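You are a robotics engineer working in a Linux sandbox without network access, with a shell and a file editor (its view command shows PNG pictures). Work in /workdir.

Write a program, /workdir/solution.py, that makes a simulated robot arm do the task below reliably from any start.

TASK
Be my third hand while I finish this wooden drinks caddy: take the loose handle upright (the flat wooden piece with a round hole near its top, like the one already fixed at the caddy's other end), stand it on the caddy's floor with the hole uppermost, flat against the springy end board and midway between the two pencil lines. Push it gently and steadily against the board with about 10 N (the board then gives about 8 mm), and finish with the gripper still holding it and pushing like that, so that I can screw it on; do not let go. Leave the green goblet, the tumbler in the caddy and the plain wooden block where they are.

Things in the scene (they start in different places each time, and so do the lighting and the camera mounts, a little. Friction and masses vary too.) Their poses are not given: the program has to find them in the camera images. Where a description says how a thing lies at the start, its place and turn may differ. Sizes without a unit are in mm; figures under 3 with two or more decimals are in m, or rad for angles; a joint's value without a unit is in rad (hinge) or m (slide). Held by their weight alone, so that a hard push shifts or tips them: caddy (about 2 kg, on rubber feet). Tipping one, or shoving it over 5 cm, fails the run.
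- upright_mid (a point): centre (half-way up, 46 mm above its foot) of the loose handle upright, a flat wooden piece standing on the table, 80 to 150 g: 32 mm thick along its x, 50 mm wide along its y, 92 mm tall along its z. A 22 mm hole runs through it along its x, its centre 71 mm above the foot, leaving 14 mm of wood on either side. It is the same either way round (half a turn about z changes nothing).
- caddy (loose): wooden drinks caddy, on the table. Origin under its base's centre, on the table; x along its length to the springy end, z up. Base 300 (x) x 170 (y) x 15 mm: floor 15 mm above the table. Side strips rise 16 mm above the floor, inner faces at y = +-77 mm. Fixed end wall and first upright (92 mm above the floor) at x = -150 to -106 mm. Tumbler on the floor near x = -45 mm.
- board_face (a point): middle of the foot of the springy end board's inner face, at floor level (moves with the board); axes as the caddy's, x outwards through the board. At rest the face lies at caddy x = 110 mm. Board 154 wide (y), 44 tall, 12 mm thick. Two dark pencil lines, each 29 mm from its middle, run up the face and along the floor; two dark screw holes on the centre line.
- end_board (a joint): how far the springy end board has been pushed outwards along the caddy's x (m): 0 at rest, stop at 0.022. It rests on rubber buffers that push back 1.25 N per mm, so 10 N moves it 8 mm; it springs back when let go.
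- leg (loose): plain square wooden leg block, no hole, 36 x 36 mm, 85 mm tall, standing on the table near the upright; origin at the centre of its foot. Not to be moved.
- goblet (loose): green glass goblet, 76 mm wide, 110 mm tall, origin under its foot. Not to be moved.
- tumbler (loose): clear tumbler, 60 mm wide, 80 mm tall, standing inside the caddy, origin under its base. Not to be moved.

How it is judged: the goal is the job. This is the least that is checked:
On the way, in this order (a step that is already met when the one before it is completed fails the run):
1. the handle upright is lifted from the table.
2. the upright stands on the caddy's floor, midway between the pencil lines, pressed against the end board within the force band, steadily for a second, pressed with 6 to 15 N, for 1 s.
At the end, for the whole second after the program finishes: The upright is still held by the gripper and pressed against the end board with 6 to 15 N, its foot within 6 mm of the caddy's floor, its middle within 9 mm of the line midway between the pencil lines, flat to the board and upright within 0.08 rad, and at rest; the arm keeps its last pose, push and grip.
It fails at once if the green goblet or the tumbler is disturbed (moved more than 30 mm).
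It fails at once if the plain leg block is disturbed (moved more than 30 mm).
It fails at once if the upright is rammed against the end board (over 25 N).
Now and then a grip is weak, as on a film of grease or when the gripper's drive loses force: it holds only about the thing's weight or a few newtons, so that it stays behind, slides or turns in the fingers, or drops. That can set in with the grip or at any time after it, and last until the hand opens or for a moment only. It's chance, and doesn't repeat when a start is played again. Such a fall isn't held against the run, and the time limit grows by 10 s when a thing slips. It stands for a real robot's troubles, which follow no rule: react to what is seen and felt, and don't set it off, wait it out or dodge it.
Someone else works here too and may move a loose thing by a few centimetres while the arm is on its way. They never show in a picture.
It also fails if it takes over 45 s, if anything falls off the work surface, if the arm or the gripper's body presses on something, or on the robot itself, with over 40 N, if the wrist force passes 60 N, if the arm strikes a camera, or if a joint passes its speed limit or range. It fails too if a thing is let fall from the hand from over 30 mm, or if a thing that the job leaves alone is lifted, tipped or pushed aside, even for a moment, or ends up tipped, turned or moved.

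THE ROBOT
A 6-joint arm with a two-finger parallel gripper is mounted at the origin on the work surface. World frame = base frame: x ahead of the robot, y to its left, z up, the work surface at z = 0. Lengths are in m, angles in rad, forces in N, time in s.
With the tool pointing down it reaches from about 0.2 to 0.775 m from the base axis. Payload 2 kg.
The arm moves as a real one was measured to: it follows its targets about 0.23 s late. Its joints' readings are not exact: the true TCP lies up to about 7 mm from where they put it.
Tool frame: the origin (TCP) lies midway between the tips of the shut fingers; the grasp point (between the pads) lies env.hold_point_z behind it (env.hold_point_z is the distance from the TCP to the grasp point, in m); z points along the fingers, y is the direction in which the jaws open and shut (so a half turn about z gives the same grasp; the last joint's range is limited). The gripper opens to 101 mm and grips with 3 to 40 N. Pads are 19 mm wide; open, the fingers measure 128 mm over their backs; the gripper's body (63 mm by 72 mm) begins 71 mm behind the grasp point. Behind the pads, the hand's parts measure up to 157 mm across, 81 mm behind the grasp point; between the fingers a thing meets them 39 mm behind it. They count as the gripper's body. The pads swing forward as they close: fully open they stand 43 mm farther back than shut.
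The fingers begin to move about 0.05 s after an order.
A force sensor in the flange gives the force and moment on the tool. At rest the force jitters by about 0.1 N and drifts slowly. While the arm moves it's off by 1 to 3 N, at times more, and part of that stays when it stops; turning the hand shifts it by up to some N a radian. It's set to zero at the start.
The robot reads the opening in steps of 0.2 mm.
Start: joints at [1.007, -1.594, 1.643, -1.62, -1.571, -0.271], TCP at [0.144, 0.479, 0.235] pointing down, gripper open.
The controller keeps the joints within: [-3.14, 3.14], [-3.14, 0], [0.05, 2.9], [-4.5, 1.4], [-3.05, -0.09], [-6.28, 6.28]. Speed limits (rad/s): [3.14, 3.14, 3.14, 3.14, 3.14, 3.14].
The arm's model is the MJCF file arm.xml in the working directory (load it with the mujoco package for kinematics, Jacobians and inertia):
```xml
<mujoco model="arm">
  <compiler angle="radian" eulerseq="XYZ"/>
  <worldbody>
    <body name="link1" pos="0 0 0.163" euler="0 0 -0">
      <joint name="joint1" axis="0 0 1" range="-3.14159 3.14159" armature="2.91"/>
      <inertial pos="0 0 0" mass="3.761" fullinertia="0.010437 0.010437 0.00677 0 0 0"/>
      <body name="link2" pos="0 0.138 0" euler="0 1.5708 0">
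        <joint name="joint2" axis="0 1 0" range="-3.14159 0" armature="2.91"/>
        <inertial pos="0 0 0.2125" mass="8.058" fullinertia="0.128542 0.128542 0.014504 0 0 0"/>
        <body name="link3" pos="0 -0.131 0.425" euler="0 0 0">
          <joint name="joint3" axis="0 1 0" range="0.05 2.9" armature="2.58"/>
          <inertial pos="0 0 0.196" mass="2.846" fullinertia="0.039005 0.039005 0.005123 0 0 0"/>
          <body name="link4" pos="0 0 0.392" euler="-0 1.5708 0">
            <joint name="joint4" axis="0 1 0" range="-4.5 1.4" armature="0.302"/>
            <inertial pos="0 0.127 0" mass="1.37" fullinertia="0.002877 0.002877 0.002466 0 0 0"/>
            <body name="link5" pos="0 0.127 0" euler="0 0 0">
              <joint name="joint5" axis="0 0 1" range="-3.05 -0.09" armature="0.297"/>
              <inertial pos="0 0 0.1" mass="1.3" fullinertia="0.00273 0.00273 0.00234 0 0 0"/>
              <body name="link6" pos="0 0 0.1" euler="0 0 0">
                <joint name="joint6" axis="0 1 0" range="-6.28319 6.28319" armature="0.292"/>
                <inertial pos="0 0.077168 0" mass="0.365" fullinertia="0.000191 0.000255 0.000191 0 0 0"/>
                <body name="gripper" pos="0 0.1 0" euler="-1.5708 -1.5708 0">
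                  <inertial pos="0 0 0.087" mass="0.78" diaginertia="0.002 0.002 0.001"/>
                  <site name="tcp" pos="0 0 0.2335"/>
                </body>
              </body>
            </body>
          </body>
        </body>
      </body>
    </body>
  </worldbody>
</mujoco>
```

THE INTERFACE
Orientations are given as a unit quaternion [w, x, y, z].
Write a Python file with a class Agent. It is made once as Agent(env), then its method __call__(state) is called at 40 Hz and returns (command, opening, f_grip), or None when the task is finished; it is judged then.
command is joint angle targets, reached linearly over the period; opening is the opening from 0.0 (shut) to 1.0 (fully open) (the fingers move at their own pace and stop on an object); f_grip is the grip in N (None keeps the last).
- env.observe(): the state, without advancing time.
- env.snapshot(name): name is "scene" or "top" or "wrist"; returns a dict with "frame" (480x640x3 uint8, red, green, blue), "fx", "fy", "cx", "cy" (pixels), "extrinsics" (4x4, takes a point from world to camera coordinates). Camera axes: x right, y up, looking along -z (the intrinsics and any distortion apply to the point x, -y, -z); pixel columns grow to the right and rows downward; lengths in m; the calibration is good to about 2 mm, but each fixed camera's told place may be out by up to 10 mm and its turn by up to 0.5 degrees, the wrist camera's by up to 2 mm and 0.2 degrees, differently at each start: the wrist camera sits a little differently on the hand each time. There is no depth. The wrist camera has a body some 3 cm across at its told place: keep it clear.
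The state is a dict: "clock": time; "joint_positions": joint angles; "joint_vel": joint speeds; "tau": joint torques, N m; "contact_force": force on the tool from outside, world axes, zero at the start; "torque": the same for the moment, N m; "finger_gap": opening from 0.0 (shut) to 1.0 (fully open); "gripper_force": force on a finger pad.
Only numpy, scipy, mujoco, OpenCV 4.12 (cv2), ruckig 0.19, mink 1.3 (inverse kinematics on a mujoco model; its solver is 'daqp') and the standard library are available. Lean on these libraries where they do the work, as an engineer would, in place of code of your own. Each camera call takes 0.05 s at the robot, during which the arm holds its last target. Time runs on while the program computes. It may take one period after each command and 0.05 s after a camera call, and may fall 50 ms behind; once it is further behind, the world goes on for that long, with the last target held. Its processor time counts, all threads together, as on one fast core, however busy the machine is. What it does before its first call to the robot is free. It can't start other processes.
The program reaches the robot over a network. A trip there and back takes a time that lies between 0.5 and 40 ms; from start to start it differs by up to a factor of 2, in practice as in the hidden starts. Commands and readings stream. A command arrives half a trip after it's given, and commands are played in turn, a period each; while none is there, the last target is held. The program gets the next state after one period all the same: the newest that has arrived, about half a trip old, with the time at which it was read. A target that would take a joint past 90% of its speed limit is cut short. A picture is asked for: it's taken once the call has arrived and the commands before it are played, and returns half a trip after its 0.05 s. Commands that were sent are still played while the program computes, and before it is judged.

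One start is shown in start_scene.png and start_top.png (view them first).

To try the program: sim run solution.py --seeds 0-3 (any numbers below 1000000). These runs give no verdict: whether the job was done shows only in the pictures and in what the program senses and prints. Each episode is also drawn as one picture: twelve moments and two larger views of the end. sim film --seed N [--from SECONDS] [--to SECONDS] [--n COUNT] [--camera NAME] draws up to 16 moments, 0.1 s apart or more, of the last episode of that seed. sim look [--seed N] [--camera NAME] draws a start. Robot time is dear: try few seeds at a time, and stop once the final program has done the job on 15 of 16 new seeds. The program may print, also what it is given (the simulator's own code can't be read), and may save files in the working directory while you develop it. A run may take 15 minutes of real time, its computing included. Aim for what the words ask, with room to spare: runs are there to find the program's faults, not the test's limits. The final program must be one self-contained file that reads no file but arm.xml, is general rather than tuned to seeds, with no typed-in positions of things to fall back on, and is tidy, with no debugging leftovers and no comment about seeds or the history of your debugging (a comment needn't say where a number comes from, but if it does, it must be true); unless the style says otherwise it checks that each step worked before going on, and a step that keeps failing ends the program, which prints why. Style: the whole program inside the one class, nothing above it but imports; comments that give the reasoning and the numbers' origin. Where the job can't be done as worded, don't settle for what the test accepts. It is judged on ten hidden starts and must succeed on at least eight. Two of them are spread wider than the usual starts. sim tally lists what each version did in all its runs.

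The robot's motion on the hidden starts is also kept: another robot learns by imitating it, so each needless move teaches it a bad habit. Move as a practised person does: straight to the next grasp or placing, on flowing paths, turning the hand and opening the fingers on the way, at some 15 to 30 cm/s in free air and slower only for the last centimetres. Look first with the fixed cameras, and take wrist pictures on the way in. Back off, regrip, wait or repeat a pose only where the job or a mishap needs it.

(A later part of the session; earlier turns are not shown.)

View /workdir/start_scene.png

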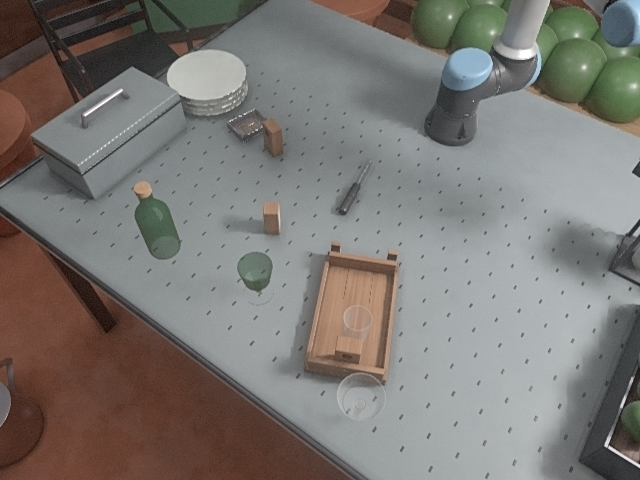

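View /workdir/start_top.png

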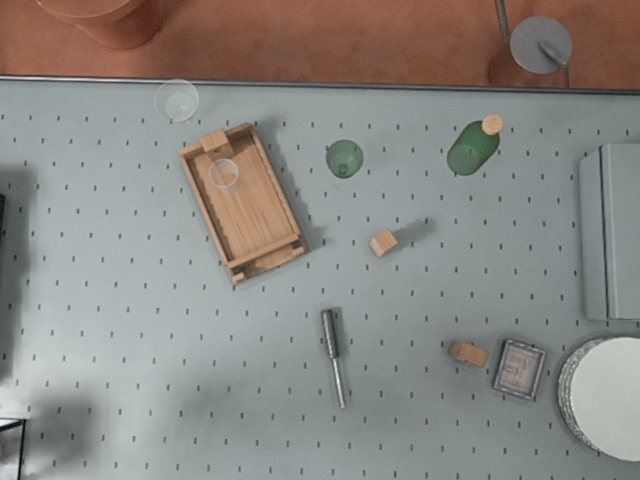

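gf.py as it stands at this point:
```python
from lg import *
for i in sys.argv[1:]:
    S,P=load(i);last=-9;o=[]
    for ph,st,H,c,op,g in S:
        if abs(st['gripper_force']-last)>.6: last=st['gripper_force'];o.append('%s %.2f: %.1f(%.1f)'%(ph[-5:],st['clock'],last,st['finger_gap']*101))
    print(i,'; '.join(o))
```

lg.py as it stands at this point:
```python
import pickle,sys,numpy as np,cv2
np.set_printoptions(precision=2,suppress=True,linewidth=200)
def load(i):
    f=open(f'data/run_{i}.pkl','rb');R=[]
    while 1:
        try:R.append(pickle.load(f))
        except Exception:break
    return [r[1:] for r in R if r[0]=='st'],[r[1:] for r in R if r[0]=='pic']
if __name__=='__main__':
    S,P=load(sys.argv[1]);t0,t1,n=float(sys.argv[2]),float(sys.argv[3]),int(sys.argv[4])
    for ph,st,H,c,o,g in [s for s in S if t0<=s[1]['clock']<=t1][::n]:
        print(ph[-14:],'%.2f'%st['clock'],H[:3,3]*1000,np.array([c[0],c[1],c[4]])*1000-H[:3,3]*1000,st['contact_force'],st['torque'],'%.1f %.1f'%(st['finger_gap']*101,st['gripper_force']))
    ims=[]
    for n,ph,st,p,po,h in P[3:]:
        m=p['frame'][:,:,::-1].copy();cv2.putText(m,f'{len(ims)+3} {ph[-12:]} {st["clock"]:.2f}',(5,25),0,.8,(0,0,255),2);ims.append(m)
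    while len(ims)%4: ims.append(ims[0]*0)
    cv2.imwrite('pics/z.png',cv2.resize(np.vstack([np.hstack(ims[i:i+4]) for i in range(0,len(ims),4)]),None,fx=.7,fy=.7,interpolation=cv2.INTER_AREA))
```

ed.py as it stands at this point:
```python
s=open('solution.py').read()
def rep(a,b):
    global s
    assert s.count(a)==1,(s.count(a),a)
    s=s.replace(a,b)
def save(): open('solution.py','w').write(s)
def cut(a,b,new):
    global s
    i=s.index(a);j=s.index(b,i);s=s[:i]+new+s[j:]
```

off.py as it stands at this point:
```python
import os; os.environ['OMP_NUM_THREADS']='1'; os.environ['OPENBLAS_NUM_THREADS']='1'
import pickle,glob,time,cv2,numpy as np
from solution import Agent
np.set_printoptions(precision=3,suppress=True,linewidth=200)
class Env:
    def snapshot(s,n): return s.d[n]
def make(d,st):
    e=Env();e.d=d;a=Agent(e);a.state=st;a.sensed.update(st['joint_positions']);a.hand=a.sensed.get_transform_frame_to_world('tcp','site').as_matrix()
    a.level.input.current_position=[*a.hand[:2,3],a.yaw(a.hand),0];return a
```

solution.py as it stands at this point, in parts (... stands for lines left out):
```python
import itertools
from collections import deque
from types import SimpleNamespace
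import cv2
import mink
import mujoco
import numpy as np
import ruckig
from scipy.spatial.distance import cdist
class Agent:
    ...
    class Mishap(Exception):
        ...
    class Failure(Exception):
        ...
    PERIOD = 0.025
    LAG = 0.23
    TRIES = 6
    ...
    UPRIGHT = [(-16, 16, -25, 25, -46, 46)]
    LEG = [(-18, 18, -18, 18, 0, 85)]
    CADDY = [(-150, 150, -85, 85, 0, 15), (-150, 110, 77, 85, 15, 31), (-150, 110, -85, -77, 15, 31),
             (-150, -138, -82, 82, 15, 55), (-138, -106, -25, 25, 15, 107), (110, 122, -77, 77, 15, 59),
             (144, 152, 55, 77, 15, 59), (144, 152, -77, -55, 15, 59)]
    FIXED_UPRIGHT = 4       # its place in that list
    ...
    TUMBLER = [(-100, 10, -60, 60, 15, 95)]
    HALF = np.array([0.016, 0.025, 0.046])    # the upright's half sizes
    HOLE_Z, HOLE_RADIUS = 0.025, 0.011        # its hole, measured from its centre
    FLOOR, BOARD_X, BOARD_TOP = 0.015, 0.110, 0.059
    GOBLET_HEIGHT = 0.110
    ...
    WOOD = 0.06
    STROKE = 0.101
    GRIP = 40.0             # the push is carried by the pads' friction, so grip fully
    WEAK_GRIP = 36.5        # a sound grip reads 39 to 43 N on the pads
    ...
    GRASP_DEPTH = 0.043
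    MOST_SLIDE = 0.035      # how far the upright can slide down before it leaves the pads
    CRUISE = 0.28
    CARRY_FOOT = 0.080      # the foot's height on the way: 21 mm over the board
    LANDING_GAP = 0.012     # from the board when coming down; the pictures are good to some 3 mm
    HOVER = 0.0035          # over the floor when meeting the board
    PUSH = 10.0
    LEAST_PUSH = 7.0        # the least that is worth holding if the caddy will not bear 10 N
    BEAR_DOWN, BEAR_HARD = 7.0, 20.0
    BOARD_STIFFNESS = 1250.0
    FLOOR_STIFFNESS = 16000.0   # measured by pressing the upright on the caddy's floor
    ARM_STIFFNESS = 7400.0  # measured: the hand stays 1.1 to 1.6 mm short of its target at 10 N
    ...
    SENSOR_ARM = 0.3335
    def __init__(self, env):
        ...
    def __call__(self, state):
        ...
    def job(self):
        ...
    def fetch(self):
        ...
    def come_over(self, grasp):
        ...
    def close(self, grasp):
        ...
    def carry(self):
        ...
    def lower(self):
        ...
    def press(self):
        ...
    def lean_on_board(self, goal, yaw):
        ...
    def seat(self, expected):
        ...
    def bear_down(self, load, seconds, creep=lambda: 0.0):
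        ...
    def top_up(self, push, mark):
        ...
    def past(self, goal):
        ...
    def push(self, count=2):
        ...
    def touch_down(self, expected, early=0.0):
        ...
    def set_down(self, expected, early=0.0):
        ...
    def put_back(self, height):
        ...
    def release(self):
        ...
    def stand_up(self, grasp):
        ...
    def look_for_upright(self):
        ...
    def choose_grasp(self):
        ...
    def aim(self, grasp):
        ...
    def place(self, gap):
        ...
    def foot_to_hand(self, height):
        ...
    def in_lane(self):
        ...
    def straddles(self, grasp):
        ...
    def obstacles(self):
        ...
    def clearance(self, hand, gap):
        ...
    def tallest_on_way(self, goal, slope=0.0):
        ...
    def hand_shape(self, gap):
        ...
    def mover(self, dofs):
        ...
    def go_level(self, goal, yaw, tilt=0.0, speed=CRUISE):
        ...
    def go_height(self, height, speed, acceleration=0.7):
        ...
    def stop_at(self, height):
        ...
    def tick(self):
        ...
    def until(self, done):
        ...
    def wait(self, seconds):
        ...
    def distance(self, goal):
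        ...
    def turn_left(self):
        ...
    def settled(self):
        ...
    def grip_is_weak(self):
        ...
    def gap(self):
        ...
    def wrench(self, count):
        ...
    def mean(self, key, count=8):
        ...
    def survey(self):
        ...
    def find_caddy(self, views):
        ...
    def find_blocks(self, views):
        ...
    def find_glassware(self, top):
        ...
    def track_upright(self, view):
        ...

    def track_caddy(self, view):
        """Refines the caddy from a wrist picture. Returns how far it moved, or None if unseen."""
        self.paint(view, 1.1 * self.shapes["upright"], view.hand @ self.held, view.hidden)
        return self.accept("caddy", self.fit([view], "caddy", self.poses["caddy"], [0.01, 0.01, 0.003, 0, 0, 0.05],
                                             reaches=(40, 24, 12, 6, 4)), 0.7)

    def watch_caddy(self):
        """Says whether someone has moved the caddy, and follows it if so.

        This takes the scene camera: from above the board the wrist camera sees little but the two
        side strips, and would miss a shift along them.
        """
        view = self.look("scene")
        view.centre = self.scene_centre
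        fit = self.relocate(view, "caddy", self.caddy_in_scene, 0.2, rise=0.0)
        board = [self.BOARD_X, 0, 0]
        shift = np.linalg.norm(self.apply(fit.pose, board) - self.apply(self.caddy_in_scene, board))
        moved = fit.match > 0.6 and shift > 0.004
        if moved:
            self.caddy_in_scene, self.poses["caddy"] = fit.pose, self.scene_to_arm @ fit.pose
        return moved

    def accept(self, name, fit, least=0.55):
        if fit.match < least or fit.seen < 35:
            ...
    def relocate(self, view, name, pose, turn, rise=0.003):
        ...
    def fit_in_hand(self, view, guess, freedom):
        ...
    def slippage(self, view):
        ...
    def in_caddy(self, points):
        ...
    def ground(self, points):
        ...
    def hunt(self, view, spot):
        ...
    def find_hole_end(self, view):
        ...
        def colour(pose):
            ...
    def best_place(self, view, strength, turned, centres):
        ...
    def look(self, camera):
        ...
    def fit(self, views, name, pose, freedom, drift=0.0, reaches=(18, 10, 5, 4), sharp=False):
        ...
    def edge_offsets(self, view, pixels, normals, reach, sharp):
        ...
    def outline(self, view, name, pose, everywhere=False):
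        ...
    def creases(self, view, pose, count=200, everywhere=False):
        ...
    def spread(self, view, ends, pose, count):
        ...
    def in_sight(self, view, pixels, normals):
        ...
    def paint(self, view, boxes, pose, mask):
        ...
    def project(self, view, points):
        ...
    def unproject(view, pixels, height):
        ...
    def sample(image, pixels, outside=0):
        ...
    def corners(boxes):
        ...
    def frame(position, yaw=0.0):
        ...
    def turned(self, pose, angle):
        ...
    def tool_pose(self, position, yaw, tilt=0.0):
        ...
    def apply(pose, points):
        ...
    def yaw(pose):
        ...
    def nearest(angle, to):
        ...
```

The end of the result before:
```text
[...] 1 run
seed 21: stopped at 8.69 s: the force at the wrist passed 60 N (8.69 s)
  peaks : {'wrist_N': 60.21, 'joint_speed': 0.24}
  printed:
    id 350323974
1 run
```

```bash
cd /workdir; python gf.py 336540843 350323974; python lg.py 343959533 0 0 1; cp pics/z.png pics/z3.png; python lg.py 350323974 7.6 9 1
```

View /workdir/pics/z3.png

```text
336540843 _over 0.00: 0.0(100.9); close 5.03: 2.9(32.0); close 5.06: 36.0(30.9); fetch 5.92: 36.7(30.9); fetch 5.99: 37.4(30.9); fetch 6.09: 38.0(30.9); fetch 6.42: 37.3(30.9); fetch 6.57: 36.7(30.9); fetch 6.69: 0.0(33.1); close 13.68: 37.7(31.2); nd_up 13.89: 19.8(31.7); nd_up 13.92: 7.9(31.8); nd_up 13.94: 4.3(32.0); nd_up 13.97: 3.2(32.0); nd_up 14.14: 2.5(32.0); nd_up 14.39: 0.0(30.1); close 20.78: 1.5(32.0); close 20.81: 37.3(31.2); nd_up 22.29: 33.3(31.4); nd_up 22.32: 32.5(31.4); nd_up 22.37: 31.9(31.4); lease 24.72: 31.3(31.4); lease 24.79: 0.0(33.5); close 29.11: 41.2(49.4); /seat 35.48: 41.8(49.4); _down 35.73: 41.2(49.4)
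350323974 _over 0.00: 0.0(100.9); close 5.03: 42.1(49.4); lower 8.67: 48.4(49.5)
etch/come_over 0.00 [144.31 478.71 234.99] [ 0.01 -0.02 -0.02] [0. 0. 0.] [0.   0.   0.01] 100.9 0.0
carry 7.61 [526.67  49.86 163.97] [-14.75   2.7    0.13] [-0.51 -1.93  0.08] [ 0.09 -0.03  0.05] 49.4 42.0
carry 7.63 [525.75  50.51 163.99] [-15.25   1.82   0.11] [ 0.27 -1.75 -0.88] [ 0.06 -0.06  0.04] 49.4 42.0
carry 7.66 [524.67  51.04 164.01] [-15.22   1.06   0.09] [ 1.32 -1.52 -0.53] [ 0.07 -0.04  0.03] 49.4 42.0
carry 7.68 [523.44  51.45 164.01] [-14.65   0.42   0.09] [ 1.   -1.23 -0.52] [ 0.06 -0.03  0.01] 49.4 42.0
lower 7.71 [522.09  51.74 164.01] [-13.63  -0.09   0.07] [ 0.11 -1.5  -0.47] [ 0.06 -0.02  0.03] 49.4 42.0
lower 7.88 [513.17  52.11 164.1 ] [-4.69 -0.61 -0.17] [ 0.19 -1.55 -1.04] [0.02 0.05 0.03] 49.4 42.0
lower 7.91 [512.38  52.07 164.09] [-3.64 -0.71 -0.58] [ 0.13 -1.35 -1.05] [0.   0.04 0.03] 49.4 42.0
lower 7.93 [511.73  52.06 164.11] [-2.56 -0.83 -1.4 ] [ 0.16 -1.51 -1.04] [0.   0.03 0.03] 49.4 42.0
lower 7.96 [511.22  52.02 164.15] [-1.56 -0.93 -2.69] [ 0.32 -1.58 -1.43] [-0.    0.01  0.03] 49.4 42.0
lower 7.98 [510.73  51.97 164.13] [-0.6  -1.02 -4.34] [-0.16 -1.31 -1.28] [0.01 0.01 0.02] 49.4 42.0
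lower 8.01 [510.31  51.92 164.08] [ 0.17 -1.11 -6.4 ] [-0.32 -1.73 -0.78] [0.03 0.03 0.05] 49.4 42.0
lower 8.03 [510.01  51.85 164.  ] [ 0.64 -1.15 -8.88] [-0.15 -2.3  -0.76] [0.03 0.04 0.04] 49.4 42.0
lower 8.06 [509.81  51.77 163.85] [  0.87  -1.11 -11.72] [-0.07 -2.25 -0.95] [0.03 0.04 0.04] 49.4 42.0
lower 8.08 [509.71  51.67 163.59] [  0.97  -1.01 -14.82] [ 0.11 -2.01 -0.79] [0.04 0.04 0.04] 49.4 42.0
lower 8.11 [509.71  51.58 163.17] [  0.97  -0.92 -18.01] [-0.45 -1.83 -0.41] [0.03 0.03 0.05] 49.4 42.0
lower 8.13 [509.78  51.47 162.52] [  0.9   -0.81 -21.1 ] [-0.86 -1.51 -0.2 ] [0.03 0.01 0.05] 49.4 42.0
lower 8.16 [509.86  51.36 161.61] [  0.82  -0.7  -23.94] [ 0.37 -0.89 -0.37] [0.01 0.01 0.03] 49.4 42.0
lower 8.18 [509.99  51.26 160.42] [  0.69  -0.6  -26.5 ] [ 0.47 -1.69  0.18] [ 0.01 -0.    0.04] 49.4 42.0
lower 8.21 [510.15  51.15 158.98] [  0.53  -0.49 -28.81] [ 0.27 -1.38 -0.18] [ 0.02 -0.01  0.04] 49.4 42.0
lower 8.23 [510.28  51.05 157.22] [  0.4   -0.39 -30.8 ] [ 0.76 -2.25 -0.27] [0.03 0.   0.05] 49.4 42.0
lower 8.26 [510.4   50.98 155.15] [  0.28  -0.32 -32.48] [ 0.62 -1.75 -0.22] [0.03 0.   0.03] 49.4 42.0
lower 8.28 [510.51  50.91 152.81] [  0.17  -0.26 -33.89] [ 0.53 -1.97 -0.55] [0.02 0.   0.04] 49.4 42.0
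lower 8.31 [510.59  50.86 150.19] [  0.09  -0.2  -35.02] [ 0.29 -1.87 -0.51] [ 0.04 -0.    0.05] 49.4 42.0
lower 8.33 [510.66  50.81 147.37] [  0.02  -0.15 -35.95] [ 0.22 -2.35 -1.02] [ 0.01 -0.01  0.04] 49.4 42.0
lower 8.36 [510.72  50.77 144.43] [ -0.04  -0.11 -36.76] [ 0.56 -3.14 -0.55] [0.05 0.01 0.05] 49.4 42.0
lower 8.38 [510.78  50.75 141.31] [ -0.1   -0.09 -37.39] [ 1.   -2.1  -0.74] [0.03 0.   0.04] 49.4 42.0
lower 8.41 [510.83  50.72 138.1 ] [ -0.15  -0.06 -37.93] [ 0.07 -2.55 -0.7 ] [ 0.03 -0.01  0.06] 49.4 42.0
lower 8.43 [510.86  50.7  134.77] [ -0.18  -0.04 -38.35] [ 0.54 -2.58 -0.77] [0.03 0.02 0.02] 49.4 42.0
lower 8.46 [510.91  50.68 131.38] [ -0.23  -0.02 -38.7 ] [ 0.11 -2.87  0.07] [0.05 0.03 0.03] 49.4 42.0
lower 8.48 [510.94  50.67 127.91] [ -0.26  -0.01 -38.85] [-0.57 -2.57  0.07] [0.04 0.02 0.03] 49.4 42.0
lower 8.51 [510.97  50.64 124.37] [ -0.28   0.02 -38.7 ] [ 0.32 -2.44  0.2 ] [0.01 0.01 0.02] 49.4 42.0
lower 8.53 [510.99  50.65 120.81] [ -0.31   0.01 -38.15] [-0.32 -1.79  0.75] [0.04 0.02 0.03] 49.4 42.0
lower 8.56 [511.01  50.63 117.19] [ -0.34   0.04 -37.13] [ 1.   -1.69 -0.37] [ 0.03 -0.    0.04] 49.4 42.0
lower 8.67 [514.98  49.37 106.02] [ -4.43   1.35 -28.17] [ 4.74 -8.89 63.78] [-2.04 -0.79  0.03] 49.5 48.4
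```

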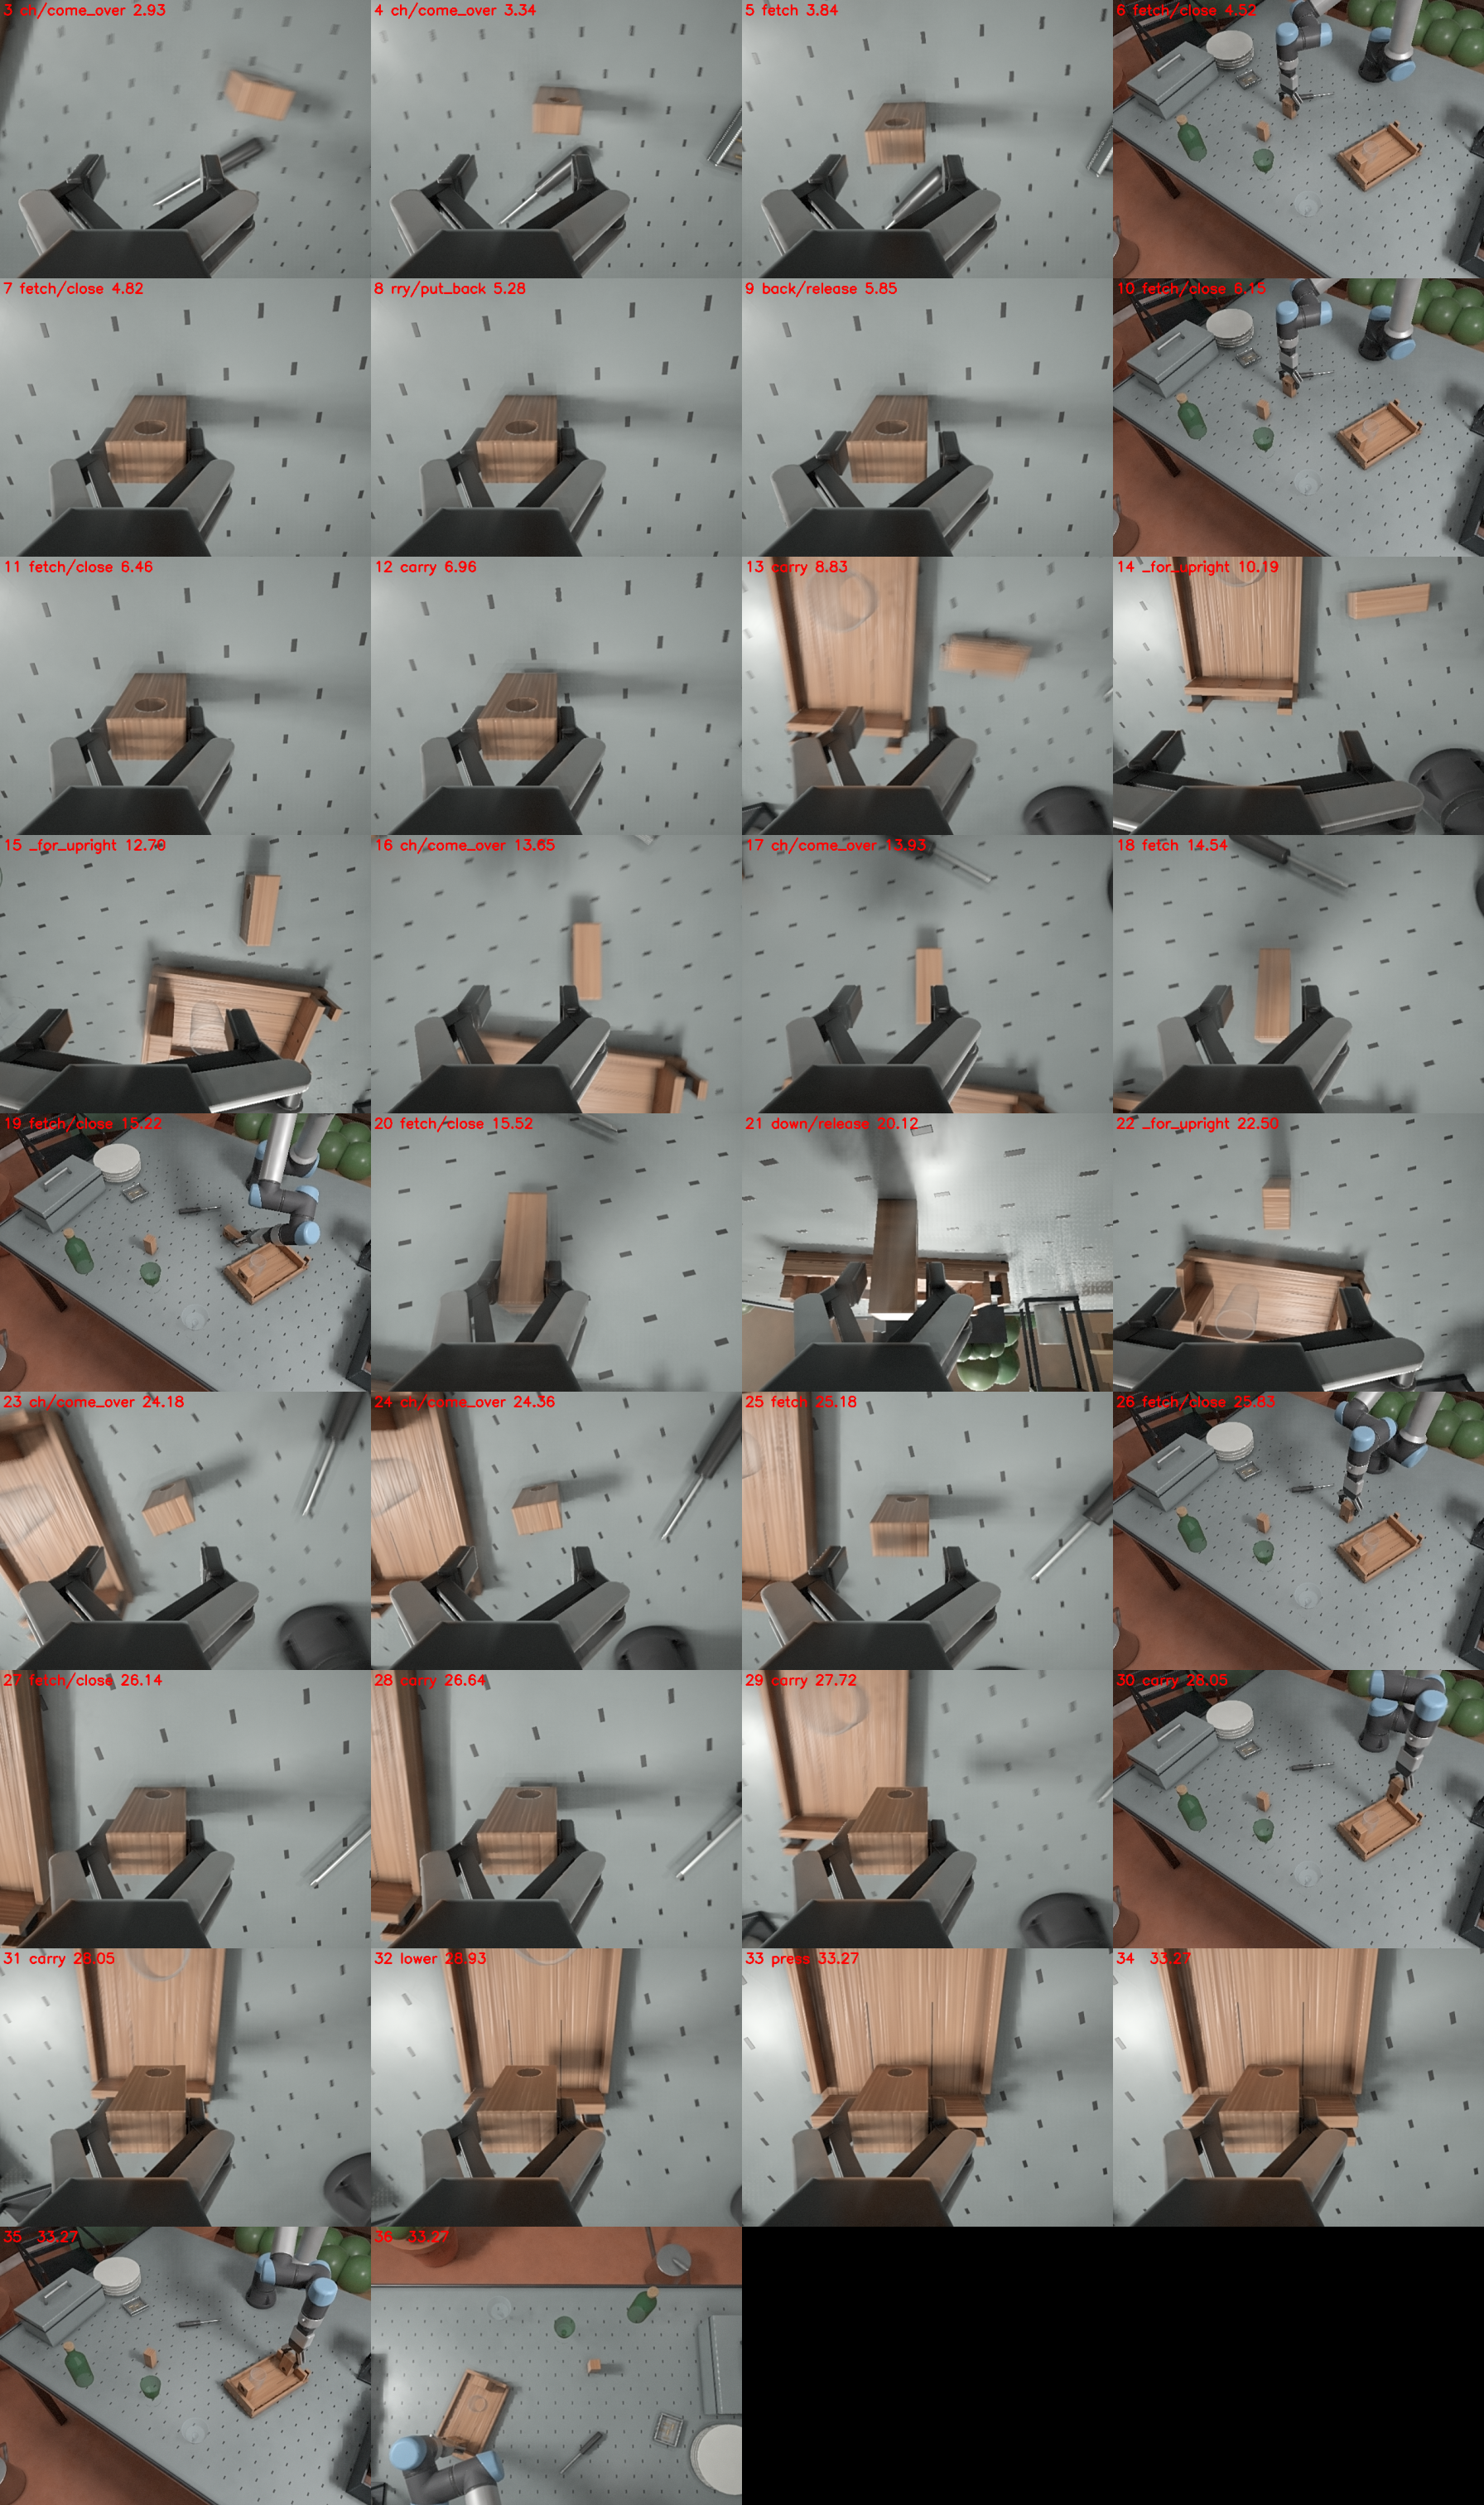

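```bash
cd /workdir; python - <<'E'
from lg import *
S,P=load(350323974)
for n,ph,st,p,po,h in P[3:]: print(n,ph,round(st['clock'],2),po['caddy'][:3,3]*1000,np.arctan2(po['caddy'][1,0],po['caddy'][0,0]).round(3))
E
```

View /workdir/pics/z.png

```text
wrist fetch/come_over 3.21 [595.79  23.33   0.  ] 2.768
wrist fetch/come_over 3.61 [595.79  23.33   0.  ] 2.768
wrist fetch 4.09 [595.79  23.33   0.  ] 2.768
scene fetch/close 4.78 [595.79  23.33   0.  ] 2.768
wrist fetch/close 5.08 [595.79  23.33   0.  ] 2.768
wrist carry 5.58 [595.79  23.33   0.  ] 2.768
wrist carry 6.92 [595.79  23.33   0.  ] 2.768
scene carry 7.23 [594.11  18.04   1.98] 2.775
wrist carry 7.23 [594.11  18.04   1.98] 2.775
scene carry 7.71 [584.39  20.73   5.59] 2.767
wrist carry 7.71 [584.39  20.73   5.59] 2.767
wrist lower 8.56 [586.77  19.8    5.91] 2.765
```

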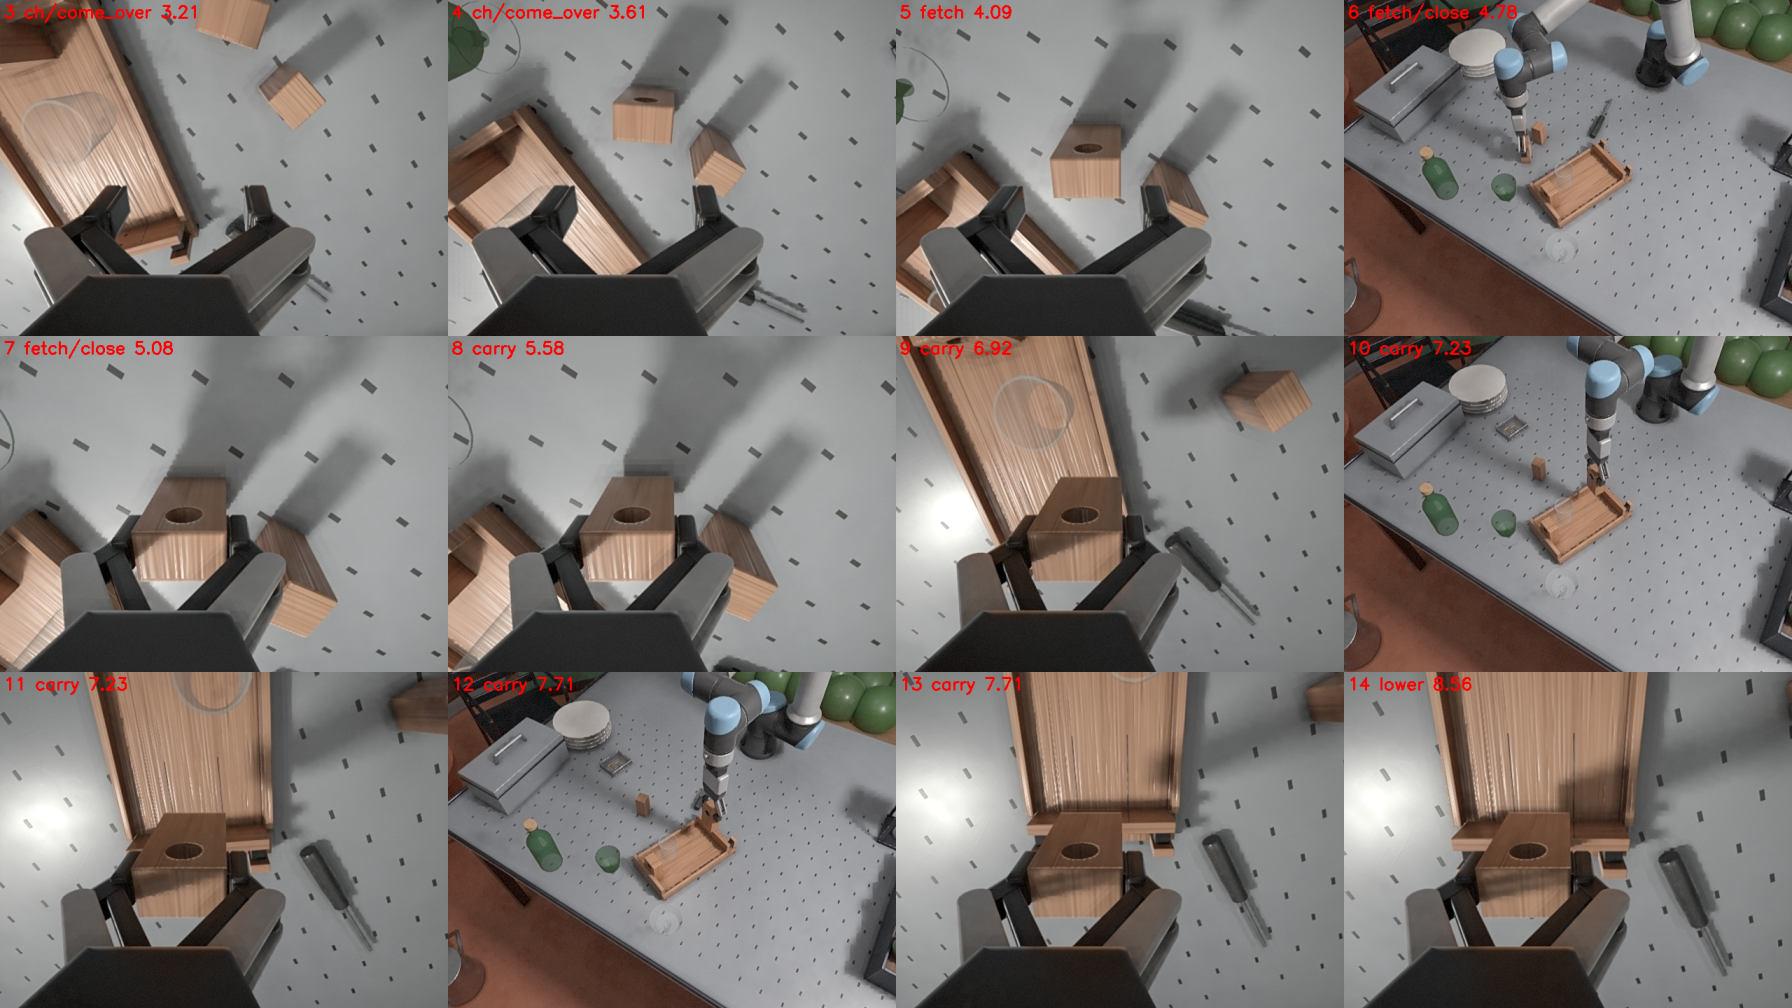

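```bash
cd /workdir; python - <<'E'
from ed import *
cut('''        """Refines the caddy from a wrist picture.''','    def watch_caddy','''        """Refines the caddy from a wrist picture. Returns how far it moved, or None if unseen.

        The long side strips fix all but its place along them. Too little of its end shows for the
        edge fit to find that from afar, so it is found by sliding the whole silhouette.
        """
        self.paint(view, 1.1 * self.shapes["upright"], view.hand @ self.held, view.hidden)
        pose = self.poses["caddy"]
        across = self.fit([view], "caddy", pose, [0.01, 0.01, 0.003, 0, 0, 0.05], reaches=(40, 20, 8)).pose
        across[:3, 3] -= (across[:3, 3] - pose[:3, 3]) @ across[:3, 0] * across[:3, 0]
        wood = np.where(view.hidden > 0, 0, 2 * view.wood - 1)
        mask = np.empty_like(view.hidden)

        def cover(along):
            mask.fill(0)
            self.paint(view, self.shapes["caddy"], across @ self.frame([along, 0, 0]), mask)
            # Where the picture cannot tell, staying put wins.
            return np.vdot(wood, mask.astype(np.float32)) / 255 - 3000 * abs(along)

        along = max(np.arange(-0.032, 0.033, 0.004), key=cover)
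        return self.accept("caddy", self.fit([view], "caddy", across @ self.frame([along, 0, 0]),
                                             [0.002, 0.002, 0.003, 0, 0, 0.02], reaches=(6, 4, 4)), 0.7)

''')
save()
E
cat > t5.py <<'E'
from off import *
from lg import load
rng=np.random.default_rng(0);allv=[]
for f in sorted(glob.glob('data/run_*')):
    i=f[9:-4];S,P=load(i)
    L=[s for s in S if s[0].startswith('press')]
    W=[p for p in P if p[0]=='wrist' and p[1] in('carry','lower','land') and (not L or p[2]['clock']<L[0][1]['clock'])]
    if len(W)<4: continue
    a=make({},S[0][1]);a.mount=np.linalg.inv(P[0][3]['extrinsics']@a.hand)
    C=W[-1][4]['caddy'].copy();held=W[-1][5];out=C[:3,0]
    if L:
        M=np.array([s[1]['torque']@C[:3,1] for s in L])/.342;k0=14 if len(L)>14 else 0;M-=np.median(M[k0:k0+8])
        ks=np.nonzero(M[k0:]>4)[0]
        if not len(ks): continue
        k=ks[0]+k0;face=(L[k][2]@held)[:3,3]@out+.016-M[k]/1250
        C[:3,3]+=out*(face-.110-C[:3,3]@out)
    elif i!='350323974': continue
    else: C[:3,3]-=out*.018
    row=[]
    for p in W[-3:]:
        e=[];a.env.d={'wrist':p[3]};a.state=p[2];a.held=p[5]
        for k in range(6):
            an=k*np.pi/3;a.poses['caddy']=a.frame(C[:3,3]+np.r_[np.cos(an),np.sin(an),-.2]*.02,a.yaw(C)+rng.uniform(-.03,.03))
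            t=time.time();r=a.track_caddy(a.look('wrist'));t=time.time()-t
            e.append(np.nan if r is None else (a.poses['caddy'][:3,3]-C[:3,3])@out*1000)
        row.append('%5.1f..%5.1f (%d)'%(np.nanmin(e+[99]),np.nanmax(e+[-99]),np.isnan(e).sum()))
    print(i,*row,'%.3f'%t)
E
python t5.py
```

```text
227683259  -4.2.. -3.7 (0)  -5.3.. -3.6 (0)  -3.4.. -1.9 (0) 0.016
227694855  -3.0.. -2.3 (0)  -1.9..  0.9 (0)   1.3.. 40.4 (0) 0.016
227696058  -0.2..  0.5 (0)  -1.9..  0.3 (0)  -0.6..  1.1 (0) 0.018
227709156  -2.8..  4.7 (0)  -2.9.. -1.8 (0)  -0.9..  0.5 (0) 0.019
246319606  -3.0.. -2.3 (0)  -1.9..  1.3 (0)  -0.9..  5.0 (0) 0.019
246319607  -2.9.. -0.9 (0)  -2.3..  2.3 (0)   0.4..  0.5 (0) 0.017
246319608  -0.8.. -0.3 (0)  -1.9..  0.8 (0)  -1.3..  2.1 (0) 0.021
246335005  -2.3.. -1.6 (0)  -1.2.. -0.0 (0)   0.4.. 46.4 (0) 0.020
248653866  -2.7.. -1.7 (0)  -1.9..  1.0 (0)  -0.1..  1.6 (0) 0.021
248662969  -1.0.. -0.1 (0)  -1.7.. -0.9 (0)  -1.4..  0.9 (0) 0.020
249780954   0.5..  1.3 (0)  -3.1.. -1.4 (0)  -1.2..  0.2 (0) 0.017
251387497  -2.4.. -0.2 (0)  -2.9.. -2.0 (0)  -1.2.. 42.0 (0) 0.017
266464018   0.5..  1.2 (0)  -2.3.. -1.1 (0)  -1.6.. -0.4 (0) 0.015
266473317  -1.1.. -0.3 (0)  -2.0.. -1.2 (0)  -1.3..  4.3 (0) 0.027
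284387750  -1.2.. -0.4 (0)  -4.0.. -1.3 (0)  -1.3.. 19.3 (0) 0.021
286659519  -3.1.. -2.6 (0)  -1.6..  1.1 (0)  -1.4..  0.5 (0) 0.026
291233357  -1.2.. -0.1 (0)  -2.1.. -1.3 (0)  -1.3..  4.3 (0) 0.014
293241668  -1.7.. -0.8 (0)  -2.6.. -1.2 (0)  -1.2..  0.7 (0) 0.021
293241669  -1.5.. -0.9 (0)  -2.7.. -0.5 (0)  -1.1..  2.8 (0) 0.017
293250867  -0.4..  0.5 (0)  -2.9.. -2.1 (0)  -2.3.. 39.5 (0) 0.014
293275064  -3.2.. -2.3 (0)  -2.5.. -0.4 (0)  -0.5..  0.7 (0) 0.019
295081085  -0.6.. -0.5 (0)  -2.5.. 23.9 (0)  -0.5.. 28.4 (0) 0.019
301353081  -1.4.. -0.2 (0)  -2.2.. -0.2 (0)  -1.5..  0.6 (0) 0.024
303560259  -0.4..  0.3 (0)  -3.6.. -1.8 (0)  -2.0.. 45.4 (0) 0.025
305254468  -2.7.. -1.5 (0)  -1.0..  2.6 (0)  -2.7..  1.0 (0) 0.024
310610974  -1.9.. -1.6 (0)  -2.7.. -1.0 (0)  -2.4.. -0.2 (0) 0.026
336540843  -2.3.. -1.4 (0)  -1.3..  0.1 (0)  -0.2..  4.2 (0) 0.022
343959533  -1.4..  0.1 (0)  -1.7..  0.0 (0)  -2.4..  0.7 (0) 0.020
350323974  -6.0.. -4.5 (0)  -5.5.. -4.6 (0)  -4.4.. -3.7 (0) 0.020
```

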